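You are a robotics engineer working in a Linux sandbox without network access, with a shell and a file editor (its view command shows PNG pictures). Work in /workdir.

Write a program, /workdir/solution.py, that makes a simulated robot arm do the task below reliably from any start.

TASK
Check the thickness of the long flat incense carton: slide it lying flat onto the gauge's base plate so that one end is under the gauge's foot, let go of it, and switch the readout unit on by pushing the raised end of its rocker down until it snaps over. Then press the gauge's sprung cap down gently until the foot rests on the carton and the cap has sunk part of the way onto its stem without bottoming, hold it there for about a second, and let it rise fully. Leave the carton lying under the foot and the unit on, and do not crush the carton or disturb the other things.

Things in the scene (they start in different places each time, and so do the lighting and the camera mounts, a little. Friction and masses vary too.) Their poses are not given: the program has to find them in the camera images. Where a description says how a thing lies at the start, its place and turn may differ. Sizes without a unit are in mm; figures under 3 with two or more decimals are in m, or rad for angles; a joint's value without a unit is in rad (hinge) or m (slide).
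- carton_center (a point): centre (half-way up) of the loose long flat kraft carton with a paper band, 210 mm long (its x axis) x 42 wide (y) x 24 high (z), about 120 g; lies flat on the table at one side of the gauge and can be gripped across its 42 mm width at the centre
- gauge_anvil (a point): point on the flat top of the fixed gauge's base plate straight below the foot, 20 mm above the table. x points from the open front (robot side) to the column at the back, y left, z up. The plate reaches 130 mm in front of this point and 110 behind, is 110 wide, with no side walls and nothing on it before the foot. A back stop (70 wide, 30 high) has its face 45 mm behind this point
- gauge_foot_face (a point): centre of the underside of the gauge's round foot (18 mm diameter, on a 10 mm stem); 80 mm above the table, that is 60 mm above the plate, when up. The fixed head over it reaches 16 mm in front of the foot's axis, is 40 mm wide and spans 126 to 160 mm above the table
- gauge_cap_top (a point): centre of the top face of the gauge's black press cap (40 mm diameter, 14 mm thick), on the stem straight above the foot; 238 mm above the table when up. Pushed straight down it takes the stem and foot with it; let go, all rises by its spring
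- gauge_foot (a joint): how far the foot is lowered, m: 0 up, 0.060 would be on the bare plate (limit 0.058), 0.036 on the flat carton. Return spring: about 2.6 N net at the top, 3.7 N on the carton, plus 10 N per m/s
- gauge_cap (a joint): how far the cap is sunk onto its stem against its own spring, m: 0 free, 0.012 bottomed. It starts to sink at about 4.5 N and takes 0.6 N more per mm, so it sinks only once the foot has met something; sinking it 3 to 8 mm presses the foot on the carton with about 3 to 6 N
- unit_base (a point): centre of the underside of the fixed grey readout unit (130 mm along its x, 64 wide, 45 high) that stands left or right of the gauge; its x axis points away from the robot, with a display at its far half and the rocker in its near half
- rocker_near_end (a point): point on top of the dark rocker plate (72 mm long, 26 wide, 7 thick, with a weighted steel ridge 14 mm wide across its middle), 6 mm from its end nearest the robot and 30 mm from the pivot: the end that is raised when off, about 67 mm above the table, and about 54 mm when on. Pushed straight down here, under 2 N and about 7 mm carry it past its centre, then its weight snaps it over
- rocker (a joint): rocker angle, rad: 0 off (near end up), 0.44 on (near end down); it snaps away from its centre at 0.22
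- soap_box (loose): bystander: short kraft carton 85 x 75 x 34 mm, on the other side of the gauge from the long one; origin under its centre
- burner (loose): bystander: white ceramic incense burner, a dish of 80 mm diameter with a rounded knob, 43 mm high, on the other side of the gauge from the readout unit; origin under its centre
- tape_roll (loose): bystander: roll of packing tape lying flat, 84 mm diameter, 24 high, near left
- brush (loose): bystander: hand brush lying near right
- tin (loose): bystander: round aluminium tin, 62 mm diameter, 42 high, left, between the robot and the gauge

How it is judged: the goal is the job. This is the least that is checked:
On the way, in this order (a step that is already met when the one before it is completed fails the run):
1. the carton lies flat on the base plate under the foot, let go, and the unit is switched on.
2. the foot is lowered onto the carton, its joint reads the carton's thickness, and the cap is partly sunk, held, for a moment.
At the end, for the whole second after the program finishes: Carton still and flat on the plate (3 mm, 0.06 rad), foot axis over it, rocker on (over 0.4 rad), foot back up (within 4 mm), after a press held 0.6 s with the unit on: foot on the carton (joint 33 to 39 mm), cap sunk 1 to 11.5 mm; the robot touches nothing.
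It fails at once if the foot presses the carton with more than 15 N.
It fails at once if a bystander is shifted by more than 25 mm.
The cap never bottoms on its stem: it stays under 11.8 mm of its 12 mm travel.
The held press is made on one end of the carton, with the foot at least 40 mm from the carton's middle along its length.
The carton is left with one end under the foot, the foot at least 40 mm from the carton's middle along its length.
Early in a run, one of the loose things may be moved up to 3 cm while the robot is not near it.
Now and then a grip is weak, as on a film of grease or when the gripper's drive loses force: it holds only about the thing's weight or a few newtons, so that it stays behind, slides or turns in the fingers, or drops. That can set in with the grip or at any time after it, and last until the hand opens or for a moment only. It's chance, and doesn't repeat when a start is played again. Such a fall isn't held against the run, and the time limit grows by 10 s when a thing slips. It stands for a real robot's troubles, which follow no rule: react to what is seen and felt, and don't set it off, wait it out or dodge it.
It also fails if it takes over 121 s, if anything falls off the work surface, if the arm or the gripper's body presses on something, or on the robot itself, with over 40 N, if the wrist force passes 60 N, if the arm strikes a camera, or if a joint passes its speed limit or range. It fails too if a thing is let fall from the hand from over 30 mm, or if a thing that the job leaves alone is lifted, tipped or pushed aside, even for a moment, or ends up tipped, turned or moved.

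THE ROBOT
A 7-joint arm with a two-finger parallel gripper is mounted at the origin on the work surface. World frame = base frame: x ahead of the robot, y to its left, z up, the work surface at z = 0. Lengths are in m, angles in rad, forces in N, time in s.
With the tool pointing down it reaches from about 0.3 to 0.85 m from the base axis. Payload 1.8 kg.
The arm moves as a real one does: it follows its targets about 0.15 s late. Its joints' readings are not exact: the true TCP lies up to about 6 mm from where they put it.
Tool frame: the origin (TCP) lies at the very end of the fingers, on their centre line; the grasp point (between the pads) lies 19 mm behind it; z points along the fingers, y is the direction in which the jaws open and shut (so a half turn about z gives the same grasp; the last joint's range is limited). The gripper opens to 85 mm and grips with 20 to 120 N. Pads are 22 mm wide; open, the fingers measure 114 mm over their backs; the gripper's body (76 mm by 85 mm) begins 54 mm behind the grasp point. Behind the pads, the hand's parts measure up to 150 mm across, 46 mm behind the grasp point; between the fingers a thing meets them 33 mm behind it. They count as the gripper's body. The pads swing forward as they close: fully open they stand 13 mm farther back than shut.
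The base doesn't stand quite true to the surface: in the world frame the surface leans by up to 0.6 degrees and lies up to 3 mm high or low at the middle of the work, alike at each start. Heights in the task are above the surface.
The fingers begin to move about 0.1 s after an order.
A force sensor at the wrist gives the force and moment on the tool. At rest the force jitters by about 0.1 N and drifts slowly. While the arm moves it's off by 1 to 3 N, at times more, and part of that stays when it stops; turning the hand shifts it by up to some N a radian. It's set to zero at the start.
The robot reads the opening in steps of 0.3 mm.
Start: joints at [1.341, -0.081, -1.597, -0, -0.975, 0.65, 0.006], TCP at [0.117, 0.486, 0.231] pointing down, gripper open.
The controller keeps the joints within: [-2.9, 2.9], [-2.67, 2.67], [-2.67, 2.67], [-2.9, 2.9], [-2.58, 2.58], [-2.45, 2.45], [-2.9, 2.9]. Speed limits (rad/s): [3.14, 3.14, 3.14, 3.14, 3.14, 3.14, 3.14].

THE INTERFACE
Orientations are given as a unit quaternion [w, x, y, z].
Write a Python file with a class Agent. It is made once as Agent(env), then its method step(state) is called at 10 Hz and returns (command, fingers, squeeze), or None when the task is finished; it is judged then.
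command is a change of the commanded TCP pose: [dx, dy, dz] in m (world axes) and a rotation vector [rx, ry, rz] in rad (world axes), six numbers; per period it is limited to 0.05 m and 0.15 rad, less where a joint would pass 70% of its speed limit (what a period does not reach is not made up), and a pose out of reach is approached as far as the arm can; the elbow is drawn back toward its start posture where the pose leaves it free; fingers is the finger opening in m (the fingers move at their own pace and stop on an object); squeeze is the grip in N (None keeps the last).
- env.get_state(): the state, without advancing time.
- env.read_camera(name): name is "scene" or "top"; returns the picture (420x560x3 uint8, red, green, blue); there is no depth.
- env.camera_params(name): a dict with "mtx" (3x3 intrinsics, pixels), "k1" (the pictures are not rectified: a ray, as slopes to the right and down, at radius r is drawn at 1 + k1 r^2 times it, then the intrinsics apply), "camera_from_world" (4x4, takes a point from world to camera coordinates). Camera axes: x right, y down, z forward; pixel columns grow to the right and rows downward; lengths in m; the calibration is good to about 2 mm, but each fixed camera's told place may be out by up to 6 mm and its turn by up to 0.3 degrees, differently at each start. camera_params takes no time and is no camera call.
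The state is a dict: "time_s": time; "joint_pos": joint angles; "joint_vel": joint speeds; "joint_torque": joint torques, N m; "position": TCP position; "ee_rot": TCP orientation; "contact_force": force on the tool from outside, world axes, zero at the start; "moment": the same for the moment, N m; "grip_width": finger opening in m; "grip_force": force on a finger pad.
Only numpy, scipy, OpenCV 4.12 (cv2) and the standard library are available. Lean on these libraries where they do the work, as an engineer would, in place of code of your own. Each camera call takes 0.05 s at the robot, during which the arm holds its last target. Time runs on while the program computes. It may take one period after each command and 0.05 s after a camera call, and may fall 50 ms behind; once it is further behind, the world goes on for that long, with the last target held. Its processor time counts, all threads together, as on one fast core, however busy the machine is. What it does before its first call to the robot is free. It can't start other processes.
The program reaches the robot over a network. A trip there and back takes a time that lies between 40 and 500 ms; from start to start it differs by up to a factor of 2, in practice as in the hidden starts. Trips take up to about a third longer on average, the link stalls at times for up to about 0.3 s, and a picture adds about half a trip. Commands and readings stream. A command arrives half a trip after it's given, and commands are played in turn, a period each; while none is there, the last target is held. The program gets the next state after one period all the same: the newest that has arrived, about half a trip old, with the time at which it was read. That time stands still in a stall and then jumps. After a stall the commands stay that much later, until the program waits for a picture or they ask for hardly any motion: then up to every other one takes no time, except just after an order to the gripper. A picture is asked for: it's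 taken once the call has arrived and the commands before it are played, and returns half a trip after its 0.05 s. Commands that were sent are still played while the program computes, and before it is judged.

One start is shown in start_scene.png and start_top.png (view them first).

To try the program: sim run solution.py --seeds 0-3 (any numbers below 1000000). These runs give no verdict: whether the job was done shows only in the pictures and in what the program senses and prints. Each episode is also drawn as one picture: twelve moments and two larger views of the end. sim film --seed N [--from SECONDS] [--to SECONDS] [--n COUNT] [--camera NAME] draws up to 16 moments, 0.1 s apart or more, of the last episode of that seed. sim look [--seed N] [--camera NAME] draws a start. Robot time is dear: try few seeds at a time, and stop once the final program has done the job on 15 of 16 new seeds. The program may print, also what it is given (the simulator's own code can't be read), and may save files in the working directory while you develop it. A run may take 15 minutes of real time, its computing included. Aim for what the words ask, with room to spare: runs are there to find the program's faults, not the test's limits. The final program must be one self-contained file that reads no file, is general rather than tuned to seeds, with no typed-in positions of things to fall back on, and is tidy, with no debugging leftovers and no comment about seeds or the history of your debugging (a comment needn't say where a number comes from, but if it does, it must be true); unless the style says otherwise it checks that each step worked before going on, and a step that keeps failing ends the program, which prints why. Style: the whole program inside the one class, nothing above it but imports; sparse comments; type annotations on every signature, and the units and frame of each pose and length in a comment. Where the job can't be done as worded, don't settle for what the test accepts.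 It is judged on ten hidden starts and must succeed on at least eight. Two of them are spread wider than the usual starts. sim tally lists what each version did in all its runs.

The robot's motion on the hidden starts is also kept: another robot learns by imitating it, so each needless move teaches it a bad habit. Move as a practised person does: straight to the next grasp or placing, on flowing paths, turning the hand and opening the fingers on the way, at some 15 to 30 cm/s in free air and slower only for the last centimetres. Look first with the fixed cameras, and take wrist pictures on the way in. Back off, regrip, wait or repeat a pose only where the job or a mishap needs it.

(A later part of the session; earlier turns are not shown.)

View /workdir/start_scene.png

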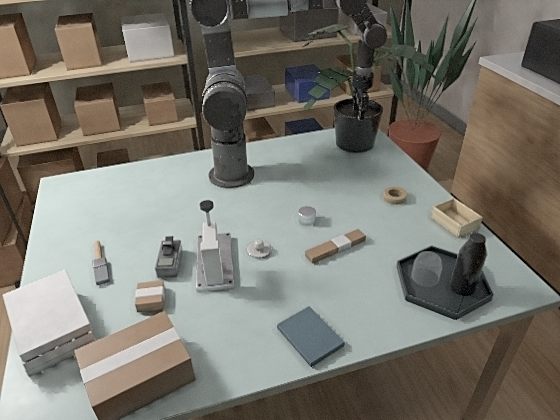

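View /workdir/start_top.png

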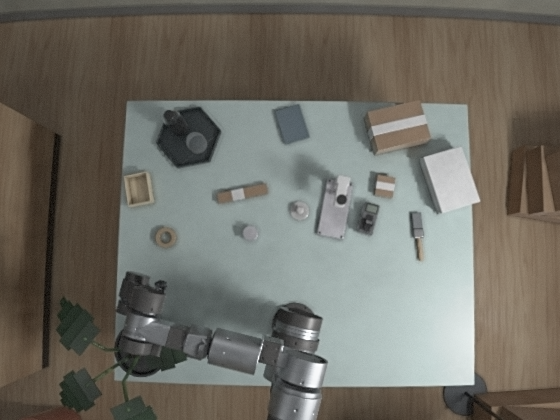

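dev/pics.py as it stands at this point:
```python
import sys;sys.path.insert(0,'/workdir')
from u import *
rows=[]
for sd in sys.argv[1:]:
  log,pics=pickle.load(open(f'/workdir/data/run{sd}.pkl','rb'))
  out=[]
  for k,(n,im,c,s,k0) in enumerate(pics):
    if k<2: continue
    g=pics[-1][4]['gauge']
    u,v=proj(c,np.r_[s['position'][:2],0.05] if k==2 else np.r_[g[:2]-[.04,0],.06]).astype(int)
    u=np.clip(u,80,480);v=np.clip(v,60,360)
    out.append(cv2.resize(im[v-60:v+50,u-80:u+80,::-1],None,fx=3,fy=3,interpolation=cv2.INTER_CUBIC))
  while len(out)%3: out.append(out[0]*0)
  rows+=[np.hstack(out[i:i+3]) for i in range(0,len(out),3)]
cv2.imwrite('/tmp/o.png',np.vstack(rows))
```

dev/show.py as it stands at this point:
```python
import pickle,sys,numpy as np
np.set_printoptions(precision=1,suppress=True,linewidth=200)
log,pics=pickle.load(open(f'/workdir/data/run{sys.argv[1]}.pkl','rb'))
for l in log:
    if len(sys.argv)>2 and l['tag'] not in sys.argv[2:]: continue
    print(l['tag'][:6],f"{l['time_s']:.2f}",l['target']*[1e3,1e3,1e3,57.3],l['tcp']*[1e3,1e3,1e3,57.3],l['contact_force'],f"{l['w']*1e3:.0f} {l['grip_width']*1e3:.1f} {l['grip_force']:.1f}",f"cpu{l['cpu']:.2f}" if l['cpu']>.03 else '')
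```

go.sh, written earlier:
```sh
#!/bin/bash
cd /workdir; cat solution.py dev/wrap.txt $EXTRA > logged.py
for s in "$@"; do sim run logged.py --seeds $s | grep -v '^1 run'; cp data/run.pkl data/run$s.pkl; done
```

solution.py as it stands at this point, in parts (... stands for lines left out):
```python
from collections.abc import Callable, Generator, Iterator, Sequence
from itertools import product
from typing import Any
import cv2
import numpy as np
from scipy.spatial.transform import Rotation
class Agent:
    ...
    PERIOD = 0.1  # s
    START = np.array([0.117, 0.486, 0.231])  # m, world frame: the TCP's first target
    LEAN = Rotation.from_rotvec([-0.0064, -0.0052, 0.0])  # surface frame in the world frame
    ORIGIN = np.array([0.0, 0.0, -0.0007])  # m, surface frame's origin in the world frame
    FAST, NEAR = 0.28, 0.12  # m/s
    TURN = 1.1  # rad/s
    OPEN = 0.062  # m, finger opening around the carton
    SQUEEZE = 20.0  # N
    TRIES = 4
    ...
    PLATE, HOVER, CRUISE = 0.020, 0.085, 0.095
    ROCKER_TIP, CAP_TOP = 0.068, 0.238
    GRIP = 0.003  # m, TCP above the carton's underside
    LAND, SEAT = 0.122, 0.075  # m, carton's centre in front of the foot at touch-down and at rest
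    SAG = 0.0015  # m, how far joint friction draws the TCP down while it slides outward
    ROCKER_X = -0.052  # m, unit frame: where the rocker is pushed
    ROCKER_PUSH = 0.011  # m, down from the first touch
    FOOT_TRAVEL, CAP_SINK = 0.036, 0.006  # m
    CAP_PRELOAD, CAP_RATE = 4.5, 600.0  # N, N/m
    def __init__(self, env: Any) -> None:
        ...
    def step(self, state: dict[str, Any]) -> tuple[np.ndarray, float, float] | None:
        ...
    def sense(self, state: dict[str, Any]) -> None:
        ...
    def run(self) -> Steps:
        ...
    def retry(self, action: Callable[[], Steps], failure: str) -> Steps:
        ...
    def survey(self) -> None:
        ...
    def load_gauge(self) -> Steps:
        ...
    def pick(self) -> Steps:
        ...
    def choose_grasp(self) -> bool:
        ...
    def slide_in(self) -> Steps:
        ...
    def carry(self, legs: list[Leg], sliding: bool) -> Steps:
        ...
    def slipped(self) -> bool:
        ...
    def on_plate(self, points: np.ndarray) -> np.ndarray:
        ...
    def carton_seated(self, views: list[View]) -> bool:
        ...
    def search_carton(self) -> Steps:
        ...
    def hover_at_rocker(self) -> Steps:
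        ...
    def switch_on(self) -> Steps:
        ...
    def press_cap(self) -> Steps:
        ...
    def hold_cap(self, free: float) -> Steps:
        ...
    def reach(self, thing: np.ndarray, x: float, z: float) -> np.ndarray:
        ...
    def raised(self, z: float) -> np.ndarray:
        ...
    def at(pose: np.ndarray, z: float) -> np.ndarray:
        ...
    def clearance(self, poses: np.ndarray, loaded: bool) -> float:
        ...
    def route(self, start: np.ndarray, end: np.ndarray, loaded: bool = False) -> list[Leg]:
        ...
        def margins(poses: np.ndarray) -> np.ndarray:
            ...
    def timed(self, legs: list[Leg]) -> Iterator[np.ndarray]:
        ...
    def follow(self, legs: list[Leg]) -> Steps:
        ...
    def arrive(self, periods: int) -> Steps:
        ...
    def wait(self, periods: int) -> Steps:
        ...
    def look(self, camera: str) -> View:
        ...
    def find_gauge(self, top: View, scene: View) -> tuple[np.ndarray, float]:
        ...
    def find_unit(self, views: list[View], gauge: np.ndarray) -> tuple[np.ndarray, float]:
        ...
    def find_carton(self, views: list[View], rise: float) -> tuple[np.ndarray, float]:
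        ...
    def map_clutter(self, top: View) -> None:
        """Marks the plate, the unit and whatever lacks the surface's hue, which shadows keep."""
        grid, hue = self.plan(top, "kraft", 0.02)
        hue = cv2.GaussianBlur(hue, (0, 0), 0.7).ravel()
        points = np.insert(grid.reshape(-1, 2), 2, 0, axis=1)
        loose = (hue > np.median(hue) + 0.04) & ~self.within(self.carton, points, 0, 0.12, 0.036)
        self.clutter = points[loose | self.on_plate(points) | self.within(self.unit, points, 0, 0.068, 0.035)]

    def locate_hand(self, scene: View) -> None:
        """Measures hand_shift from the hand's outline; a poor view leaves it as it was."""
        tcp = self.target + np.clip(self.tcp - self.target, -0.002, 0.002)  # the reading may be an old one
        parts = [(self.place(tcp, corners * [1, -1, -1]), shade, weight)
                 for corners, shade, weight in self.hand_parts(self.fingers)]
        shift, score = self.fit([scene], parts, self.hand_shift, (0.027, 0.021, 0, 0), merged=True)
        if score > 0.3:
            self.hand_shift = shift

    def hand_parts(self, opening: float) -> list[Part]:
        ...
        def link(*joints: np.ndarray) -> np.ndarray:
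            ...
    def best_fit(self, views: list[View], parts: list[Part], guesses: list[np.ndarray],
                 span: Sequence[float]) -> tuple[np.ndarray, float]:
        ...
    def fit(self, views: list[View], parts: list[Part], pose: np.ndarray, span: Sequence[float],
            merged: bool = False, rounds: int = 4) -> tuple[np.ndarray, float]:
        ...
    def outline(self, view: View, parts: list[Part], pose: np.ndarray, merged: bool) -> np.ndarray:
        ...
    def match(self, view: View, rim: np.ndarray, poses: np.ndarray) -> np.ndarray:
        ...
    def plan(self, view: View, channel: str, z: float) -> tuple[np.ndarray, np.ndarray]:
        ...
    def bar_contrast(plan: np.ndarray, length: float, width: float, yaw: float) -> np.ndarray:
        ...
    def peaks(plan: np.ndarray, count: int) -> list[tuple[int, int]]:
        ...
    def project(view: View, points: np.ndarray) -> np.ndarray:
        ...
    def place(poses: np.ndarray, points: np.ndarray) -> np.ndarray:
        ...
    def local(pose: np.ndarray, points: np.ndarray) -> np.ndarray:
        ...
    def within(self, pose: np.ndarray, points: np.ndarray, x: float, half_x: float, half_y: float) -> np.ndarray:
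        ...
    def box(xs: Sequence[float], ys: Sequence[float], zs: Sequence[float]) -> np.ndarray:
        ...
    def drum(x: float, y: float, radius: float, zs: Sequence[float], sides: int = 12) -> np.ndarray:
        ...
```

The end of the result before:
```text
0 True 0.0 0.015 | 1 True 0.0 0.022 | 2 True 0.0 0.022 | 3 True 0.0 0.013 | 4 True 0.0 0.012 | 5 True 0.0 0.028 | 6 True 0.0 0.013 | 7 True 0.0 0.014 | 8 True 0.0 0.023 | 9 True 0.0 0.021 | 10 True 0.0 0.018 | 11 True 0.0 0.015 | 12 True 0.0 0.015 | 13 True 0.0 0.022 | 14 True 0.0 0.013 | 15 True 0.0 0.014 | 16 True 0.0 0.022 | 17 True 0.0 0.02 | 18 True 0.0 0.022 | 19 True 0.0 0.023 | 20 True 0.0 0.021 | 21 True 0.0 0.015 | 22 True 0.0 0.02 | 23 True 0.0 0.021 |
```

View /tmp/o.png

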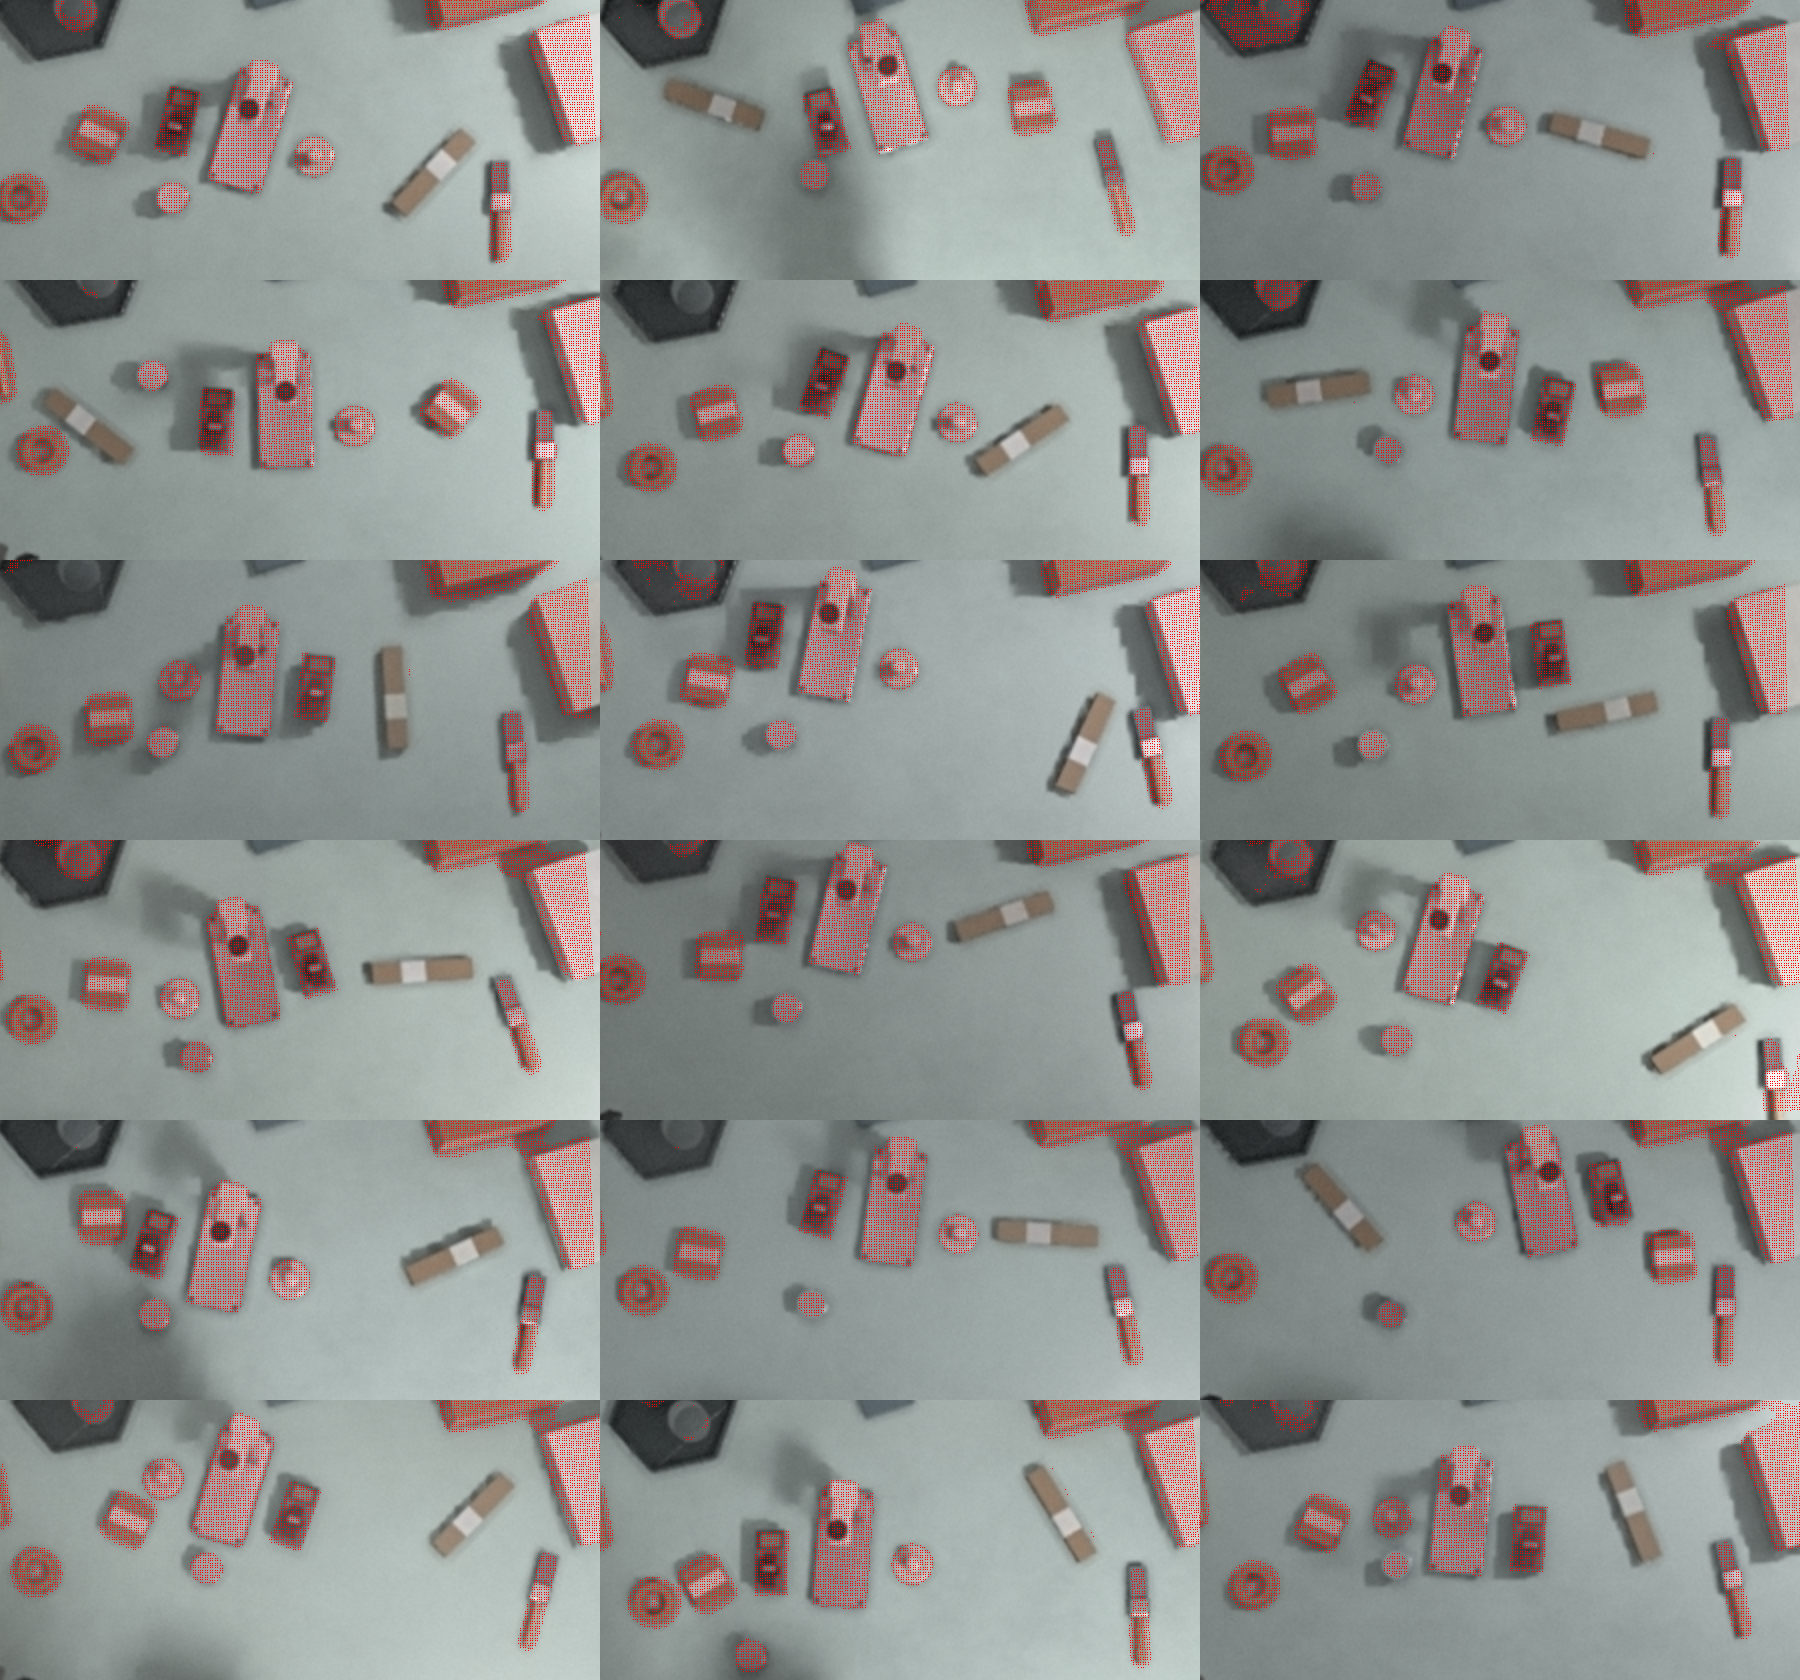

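```bash
cd /workdir; python - <<'E'
s=open('solution.py').read()
a=s.index('        hue = cv2.GaussianBlur(hue'); b=s.index('    def locate_hand')
s=s[:a]+'''        points = np.insert(grid, 2, 0, axis=2)
        loose = (cv2.blur(hue, (3, 3)) > np.median(hue) + 0.04) & ~self.within(self.carton, points, 0, 0.12, 0.036)
        loose = cv2.medianBlur(loose.astype(np.uint8), 3) > 0
        self.clutter = points[loose | self.on_plate(points) | self.within(self.unit, points, 0, 0.068, 0.035)]

'''+s[b:]
open('solution.py','w').write(s)
E
for c in "9 17" "13 21" "21 9"; do set -- $c; (cat dev/mis_drop.txt; echo "AT,DUR=$2,3") > /tmp/x.txt; EXTRA=/tmp/x.txt dev/go.sh $1; done; cd dev; python pics.py 9 13 21
```

View /tmp/o.png

```text
seed 9: ran (31.11 s, 0.26 s of it while the program computed)
  peaks (forces smoothed over 0.04 s; joint_speed as a share of its limit): {'wrist_N': 23.95, 'joint_speed': 0.55}
  printed:
    0.9 survey [0.5285 0.0831 0.     0.16  ] [ 0.5209 -0.0594  0.      0.265 ] [ 0.5008 -0.287   0.      1.6058] [-0.0056  0.0015  0.    ]
    5.2 fit hand 1 from [0. 0. 0. 0.] by [-0.0041  0.0053  0.      0.    ] 0.9044
    5.2 fit kraft 1 from [ 0.5008 -0.287   0.      1.6058] by [0.0184 0.0068 0.     0.    ] 0.3826
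    The carton slipped from the fingers.
    12.3 fit kraft 2 from [ 0.408  -0.015   0.009   0.1163] by [ 0.0022  0.0015 -0.0015  0.005 ] 0.2931
    12.3 grasp [ 0.4103 -0.0135  0.0075  0.1213] -0.025 True
    14.4 fit hand 1 from [-0.0041  0.0053  0.      0.    ] by [ 0.0034 -0.0023  0.      0.    ] 0.8389
    14.4 fit kraft 1 from [ 0.4103 -0.0135  0.0075  0.1213] by [-0.0098 -0.0011  0.      0.    ] 0.2922
    14.4 grasp [ 0.4005 -0.0146  0.0075  0.1213] -0.015 True
    21.4 fit hand 1 from [-0.0008  0.003   0.      0.    ] by [-0.0022  0.0004  0.      0.    ] 0.9399
    21.4 fit kraft 1 from [0.4396 0.0688 0.02   0.16  ] by [0.0015 0.0053 0.     0.    ] 0.2416
    21.4 seated True [ 0.0877 -0.0049]
    Done: carton under the foot, unit on, thickness checked.
    29.1 end grip 0.0 slideF 21.6388 rocker low 0.0574 [(67.1, 0.23), (64.2, 0.06), (61.7, 0.03)] cap z 0.1971 pad 3.5875 n 7
    scores [('dark', 0.54), ('dark', 0.69), ('light', 0.48), ('kraft', 0.36)]
seed 9 drawn, picture: /workdir/pics/film_41_9.png
seed 13: ran (30.89 s, 0.27 s of it while the program computed)
  peaks (forces smoothed over 0.04 s; joint_speed as a share of its limit): {'wrist_N': 39.44, 'joint_speed': 0.51}
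  printed:
    0.6 survey [ 0.5984 -0.0178  0.     -0.145 ] [ 0.5939  0.1298  0.     -0.28  ] [ 0.5284 -0.3331  0.      1.4908] [-0.0026 -0.003   0.    ]
    5.0 fit hand 1 from [0. 0. 0. 0.] by [-0.006   0.0064  0.      0.    ] 0.9379
    5.0 fit kraft 1 from [ 0.5284 -0.3331  0.      1.4908] by [-0.0079 -0.027   0.     -0.005 ] 0.347
    The carton slipped from the fingers.
    12.2 fit kraft 2 from [ 0.438  -0.022   0.024   2.7489] by [-0.0011  0.0011 -0.0008 -0.01  ] 0.2832
    14.6 fit hand 1 from [-0.006   0.0064  0.      0.    ] by [ 0.0079 -0.0008  0.      0.    ] 0.7105
    14.6 fit kraft 1 from [ 0.4369 -0.0209  0.0232 -0.4027] by [-0.0079  0.0037  0.     -0.015 ] 0.2902
    21.4 fit hand 1 from [0.0019 0.0056 0.     0.    ] by [-0.003  -0.0056  0.      0.    ] 0.829
    21.4 fit kraft 1 from [ 0.5093 -0.0047  0.02   -0.145 ] by [ 0.0206 -0.0068  0.      0.    ] 0.2313
    21.4 seated True [0.0686 0.0037]
    Done: carton under the foot, unit on, thickness checked.
    29.1 end grip 0.0 slideF 37.5933 rocker low 0.0574 [(68.0, 0.01), (65.4, 0.08), (63.0, 0.04)] cap z 0.1972 pad 3.5699 n 7
    scores [('dark', 0.44), ('dark', 0.6), ('light', 0.43), ('kraft', 0.33)]
seed 13 drawn, picture: /workdir/pics/film_42_13.png
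seed 21: ran (29.45 s, 0.22 s of it while the program computed)
  peaks (forces smoothed over 0.04 s; joint_speed as a share of its limit): {'wrist_N': 13.87, 'joint_speed': 0.28}
  printed:
    0.8 survey [ 0.6015  0.0946  0.     -0.25  ] [ 0.5346 -0.0321  0.     -0.335 ] [0.4111 0.2526 0.     0.8054] [-0.0082 -0.0075  0.    ]
    3.4 fit hand 1 from [0. 0. 0. 0.] by [-0.0034  0.0105  0.      0.    ] 0.9355
    3.4 fit kraft 1 from [0.4111 0.2526 0.     0.8054] by [-0.0008 -0.0008  0.      0.005 ] 0.3541
    The carton slipped from the fingers.
    9.7 fit kraft 2 from [0.443  0.183  0.     0.4327] by [-0.0008  0.0015 -0.0011  0.005 ] 0.3459
    9.7 grasp [ 0.4422  0.1845 -0.      0.4377] -0.005 True
    12.3 fit hand 1 from [-0.0034  0.0105  0.      0.    ] by [ 0.0037 -0.0038  0.      0.    ] 0.8084
    12.3 fit kraft 1 from [ 0.4422  0.1845 -0.      0.4377] by [ 0.0004 -0.0008  0.      0.    ] 0.4174
    12.3 grasp [0.4426 0.1838 0.     0.4377] -0.005 True
    19.8 fit hand 1 from [0.0004 0.0067 0.     0.    ] by [-0.0019  0.0045  0.      0.    ] 0.6422
    19.8 fit kraft 1 from [ 0.5143  0.1169  0.02   -0.25  ] by [ 0.0146 -0.0041  0.      0.    ] 0.2473
    19.8 seated True [0.0748 0.0004]
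    Done: carton under the foot, unit on, thickness checked.
    27.5 end grip 0.0 slideF 13.0289 rocker low 0.0574 [(66.8, 0.19), (64.3, 0.07), (61.8, 0.03)] cap z 0.1972 pad 3.5748 n 7
    scores [('dark', 0.53), ('dark', 0.58), ('light', 0.46), ('kraft', 0.31)]
seed 21 drawn, picture: /workdir/pics/film_43_21.png
```

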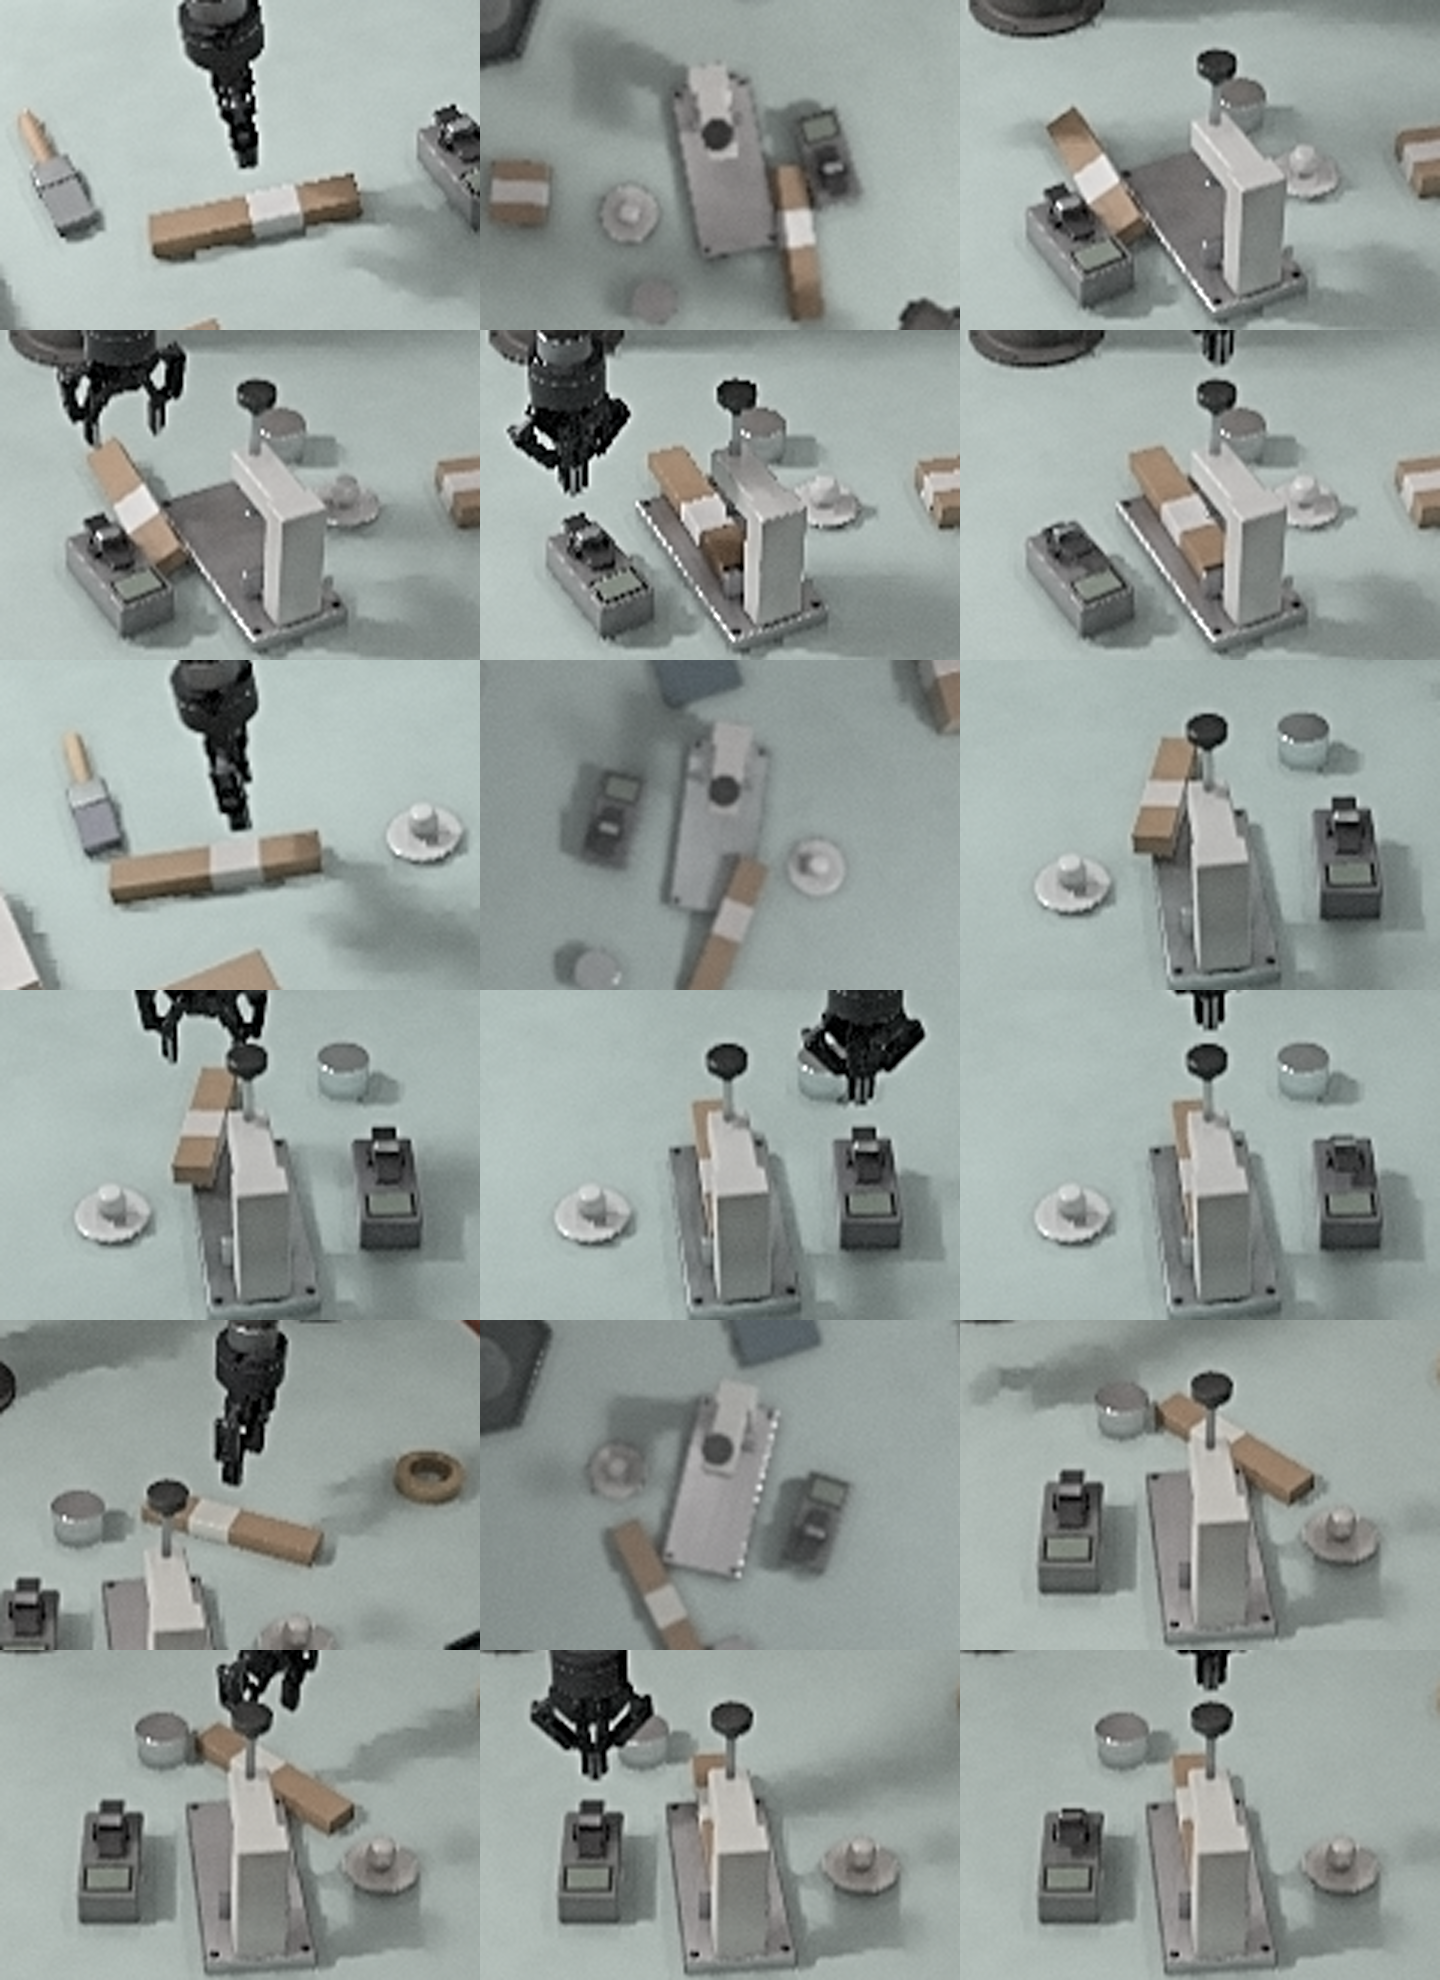

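```bash
cd /workdir; cat > dev/mis_multi.txt <<'E'

Base2 = Agent
class Agent(Base2):
    def carry(self,legs,sliding):
        for _ in super().carry(legs,sliding):
            if sliding and self.attempt==0: self.fingers=0.046
            yield
    def switch_on(self):
        self.ROCKER_PUSH=0.003 if self.attempt==0 else 0.011
        return (yield from super().switch_on())
    def press_cap(self):
        self.FOOT_TRAVEL=0.031
        return (yield from super().press_cap())
E
EXTRA=dev/mis_multi.txt dev/go.sh 4
cat > dev/mis_late.txt <<'E'

Base2 = Agent
class Agent(Base2):
    def step(self,s):
        r=super().step(s)
        if r is None: return r
        if self.log[-1]['tag']=='carry' and self.target[2]>0.09: self.up=1
        if getattr(self,'up',0) and self.target[2]<0.075 or getattr(self,'k',0): self.k=getattr(self,'k',0)+1
        if 1<=getattr(self,'k',0)<3: return r[0],0.044,r[2]
        return r
E
EXTRA=dev/mis_late.txt dev/go.sh 8; python dev/show.py 8 carry slide_in search_carton| sed -n 15,42p;  cd dev; python pics.py 4 8
```

View /tmp/o.png

```text
seed 4: ran (34.79 s, 0.1 s of it while the program computed)
  peaks (forces smoothed over 0.04 s; joint_speed as a share of its limit): {'wrist_N': 21.81, 'joint_speed': 0.28}
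  printed:
    0.6 survey [ 0.5469 -0.0096  0.     -0.26  ] [ 0.5565  0.1358  0.     -0.335 ] [ 0.4449 -0.2735  0.      2.1748] [-0.0007  0.0011  0.    ]
    4.8 fit hand 1 from [0. 0. 0. 0.] by [-0.0146  0.0019  0.      0.    ] 0.8564
    4.8 fit kraft 1 from [ 0.4449 -0.2735  0.     -0.9667] by [ 0.0169 -0.0109  0.      0.01  ] 0.308
    12.7 fit hand 1 from [-0.0146  0.0019  0.      0.    ] by [ 0.0008 -0.0037  0.      0.    ] 0.8262
    12.7 fit kraft 1 from [ 0.4599  0.0135  0.02   -0.26  ] by [-0.0281  0.006   0.      0.    ] 0.363
    12.7 seated False [0.1187 0.0014]
    13.1 fit kraft 2 from [ 0.4599  0.0135  0.02   -0.26  ] by [-0.0296  0.0083  0.      0.015 ] 0.2627
    13.1 seated False [ 0.1207 -0.0022]
    The carton's end is not under the foot.
    14.6 fit hand 1 from [-0.0139 -0.0019  0.      0.    ] by [0.0004 0.0034 0.     0.    ] 0.8728
    14.6 fit kraft 1 from [ 0.4303  0.0218  0.02   -0.245 ] by [ 0.0052 -0.0015  0.      0.005 ] 0.3589
    19.3 fit hand 1 from [-0.0135  0.0015  0.      0.    ] by [-0.0007 -0.003   0.      0.    ] 0.8425
    19.3 fit kraft 1 from [ 0.4599  0.0135  0.02   -0.26  ] by [ 0.0041 -0.0022  0.      0.    ] 0.2975
    19.3 seated True [0.0854 0.0011]
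    The rocker was not felt to snap over.
    24.1 fit hand 1 from [-0.0142 -0.0015  0.      0.    ] by [-0.0008  0.0015  0.      0.    ] 0.8429
    Done: carton under the foot, unit on, thickness checked.
    33.0 end grip 0.0 slideF 20.4221 rocker low 0.0564 [(67.4, 0.15), (66.2, 0.11), (65.7, 0.09), (65.5, 0.07), (65.6, 0.08), (66.2, 0.02), (66.3, 0.11), (63.7, 0.06), (61.2, 0.02), (56.4, 1.19), (56.4, 1.53), (56.4, 1.34), (56.4, 1.37)] cap z 0.1977 pad 3.4006 n 21
    scores [('dark', 0.56), ('dark', 0.64), ('light', 0.44), ('kraft', 0.32)]
seed 4 drawn, picture: /workdir/pics/film_44_4.png
seed 8: ran (31.81 s, 0.28 s of it while the program computed)
  peaks (forces smoothed over 0.04 s; joint_speed as a share of its limit): {'wrist_N': 7.14, 'joint_speed': 0.45}
  printed:
    0.8 survey [ 0.5793 -0.0081  0.      0.165 ] [ 0.5765 -0.1525  0.      0.155 ] [ 0.4584 -0.2681  0.      1.8021] [ 0.0143 -0.0008  0.    ]
    5.2 fit hand 1 from [0. 0. 0. 0.] by [-0.009   0.0034  0.      0.    ] 0.8877
    5.2 fit kraft 1 from [ 0.4584 -0.2681  0.      1.8021] by [ 0.0124  0.0026  0.     -0.01  ] 0.2584
    The carton slipped from the fingers.
    12.6 fit kraft 2 from [ 0.431  -0.004   0.      0.3927] by [0.0004 0.     0.0019 0.02  ] 0.2692
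    12.6 grasp [ 0.4314 -0.004   0.      0.4127] -0.015 True
    15.0 fit hand 1 from [-0.009   0.0034  0.      0.    ] by [ 0.0038 -0.0037  0.      0.    ] 0.71
    15.0 fit kraft 1 from [ 0.4314 -0.004   0.      0.4127] by [-0.0053  0.0101  0.      0.145 ] 0.2716
    15.0 grasp [0.4261 0.0061 0.     0.5577] -0.015 True
    22.2 fit hand 1 from [-0.0053 -0.0004  0.      0.    ] by [-0.0015  0.0022  0.      0.    ] 0.9039
    22.2 fit kraft 1 from [ 0.4905 -0.0229  0.02    0.165 ] by [0.0146 0.0041 0.     0.    ] 0.2353
    22.2 seated True [ 0.0749 -0.0017]
    Done: carton under the foot, unit on, thickness checked.
    29.9 end grip 0.0 slideF -0.1845 rocker low 0.0575 [(66.0, 0.13), (63.4, 0.06), (61.0, 0.03)] cap z 0.1973 pad 3.5402 n 7
    scores [('dark', 0.53), ('dark', 0.65), ('light', 0.38), ('kraft', 0.3)]
seed 8 drawn, picture: /workdir/pics/film_45_8.png
carry 8.25 [ 459.  -124.4   95.    45.1] [ 474.8 -212.8  100.6   79.9] [-0.2 -0.6 -1.3] 0 41.6 20.9 
carry 8.35 [ 456.7 -108.6   95.    38.8] [ 472.7 -196.9  100.9   73.7] [ 0.1  0.5 -1.3] 0 41.6 20.9 
carry 8.46 [454.5 -92.8  95.   32.5] [ 470.3 -179.6  100.9   66.8] [ 0.2  0.6 -1.6] 0 41.6 20.9 
carry 8.56 [452.2 -77.   95.   26.2] [ 468.1 -163.7  101.    60.5] [-1.4  0.9 -1.3] 0 41.6 20.9 
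carry 8.66 [450.3 -61.8  94.4  20.1] [ 465.9 -147.7  101.1   54.2] [-1.3  1.3 -1.2] 0 41.6 20.9 
carry 8.76 [449.7 -48.8  91.7  15. ] [ 463.7 -131.7  101.1   47.9] [-1.4  2.2 -1.1] 0 41.6 20.9 
carry 8.86 [451.3 -39.6  85.1  11.5] [ 461.5 -115.7  101.2   41.6] [-0.8  2.  -1. ] 0 41.6 20.9 
carry 8.97 [455.6 -34.8  74.2   9.9] [459.1 -98.4 101.2  34.8] [-0.4  1.9 -1.2] 0 41.6 20.9 
carry 9.07 [460.7 -32.7  62.    9.5] [456.9 -82.5 101.2  28.5] [-1.3  2.4 -0.5] 0 41.6 20.9 
carry 9.16 [465.  -32.   51.2   9.5] [455.2 -68.2 100.9  23. ] [-1.9  2.3 -0.7] 0 41.6 20.9 
carry 9.26 [467.2 -31.7  44.3   9.5] [454.4 -54.3  99.2  17.7] [-2.   4.4 -0.8] 0 41.6 20.9 
carry 9.37 [467.9 -31.5  40.    9.5] [453.3 -42.5  94.8  13.5] [-2.7  3.9 -0.1] 0 42.0 5.0 
carry 9.47 [467.9 -31.5  37.    9.5] [458.3 -36.1  87.6  11.1] [-1.6  3.9 -0.4] 0 44.1 0.0 
carry 9.55 [467.9 -31.5  34.    9.5] [461.8 -33.   77.8  10.1] [-2.5  4.3  0.2] 0 44.1 0.0 
slide_ 9.65 [467.9 -31.5  63.7   9.5] [465.6 -31.4  63.7   9.6] [-1.3  3.5 -0.3] 62 31.9 0.0 
search 9.77 [467.9 -31.5  66.8   9.5] [466.  -31.2  49.8   9.4] [-1.   3.7 -0.3] 62 14.6 0.0 
search 9.87 [467.9 -31.5  76.2   9.5] [467.3 -31.3  43.4   9.4] [-1.5  3.6 -0.1] 62 0.6 0.0 
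search 9.97 [466.6 -30.1  92.9   9.6] [467.9 -31.4  39.6   9.4] [-1.4  3.5 -0. ] 62 0.0 0.0 
search 10.06 [461.9 -24.8 110.7  10.3] [467.1 -31.3  37.3   9.4] [-2.   3.9 -1.3] 62 0.0 0.0 
search 10.17 [451.8 -13.3 123.5  11.8] [462.4 -31.1  47.3   9.4] [-4.2  4.1 -0.7] 62 14.6 0.0 
search 10.27 [436.9   3.6 128.9  14. ] [469.4 -31.5  63.3   9.5] [0.1 4.1 1. ] 62 29.5 0.0 
search 10.36 [419.1  23.8 130.   16.6] [467.3 -31.4  71.6   9.5] [-1.3  3.8 -0.8] 62 43.2 0.0 
search 10.47 [400.6  44.7 130.   19.3] [464.9 -30.1  86.    9.6] [-1.5  3.7 -1.3] 62 59.3 0.0 
search 10.56 [382.1  65.7 130.   22. ] [463.7 -26.5 102.8  10.1] [-1.1  3.   0.1] 62 62.0 0.0 
search 10.67 [363.5  86.7 130.   24.7] [457.1 -16.5 120.3  11.3] [-1.7  3.9  0.1] 62 62.0 0.0 
search 10.75 [345.  107.7 130.   27.4] [450.8  -4.4 131.2  12.8] [0.2 2.9 1. ] 62 62.0 0.0 
search 10.87 [326.5 128.7 130.   30.1] [429.1  17.4 135.1  15.6] [-1.7  3.1 -0.8] 62 62.0 0.0 
search 10.97 [308.  149.7 130.   32.8] [411.1  38.2 136.   18.2] [-2.6  3.1 -0.4] 62 62.0 0.0
```

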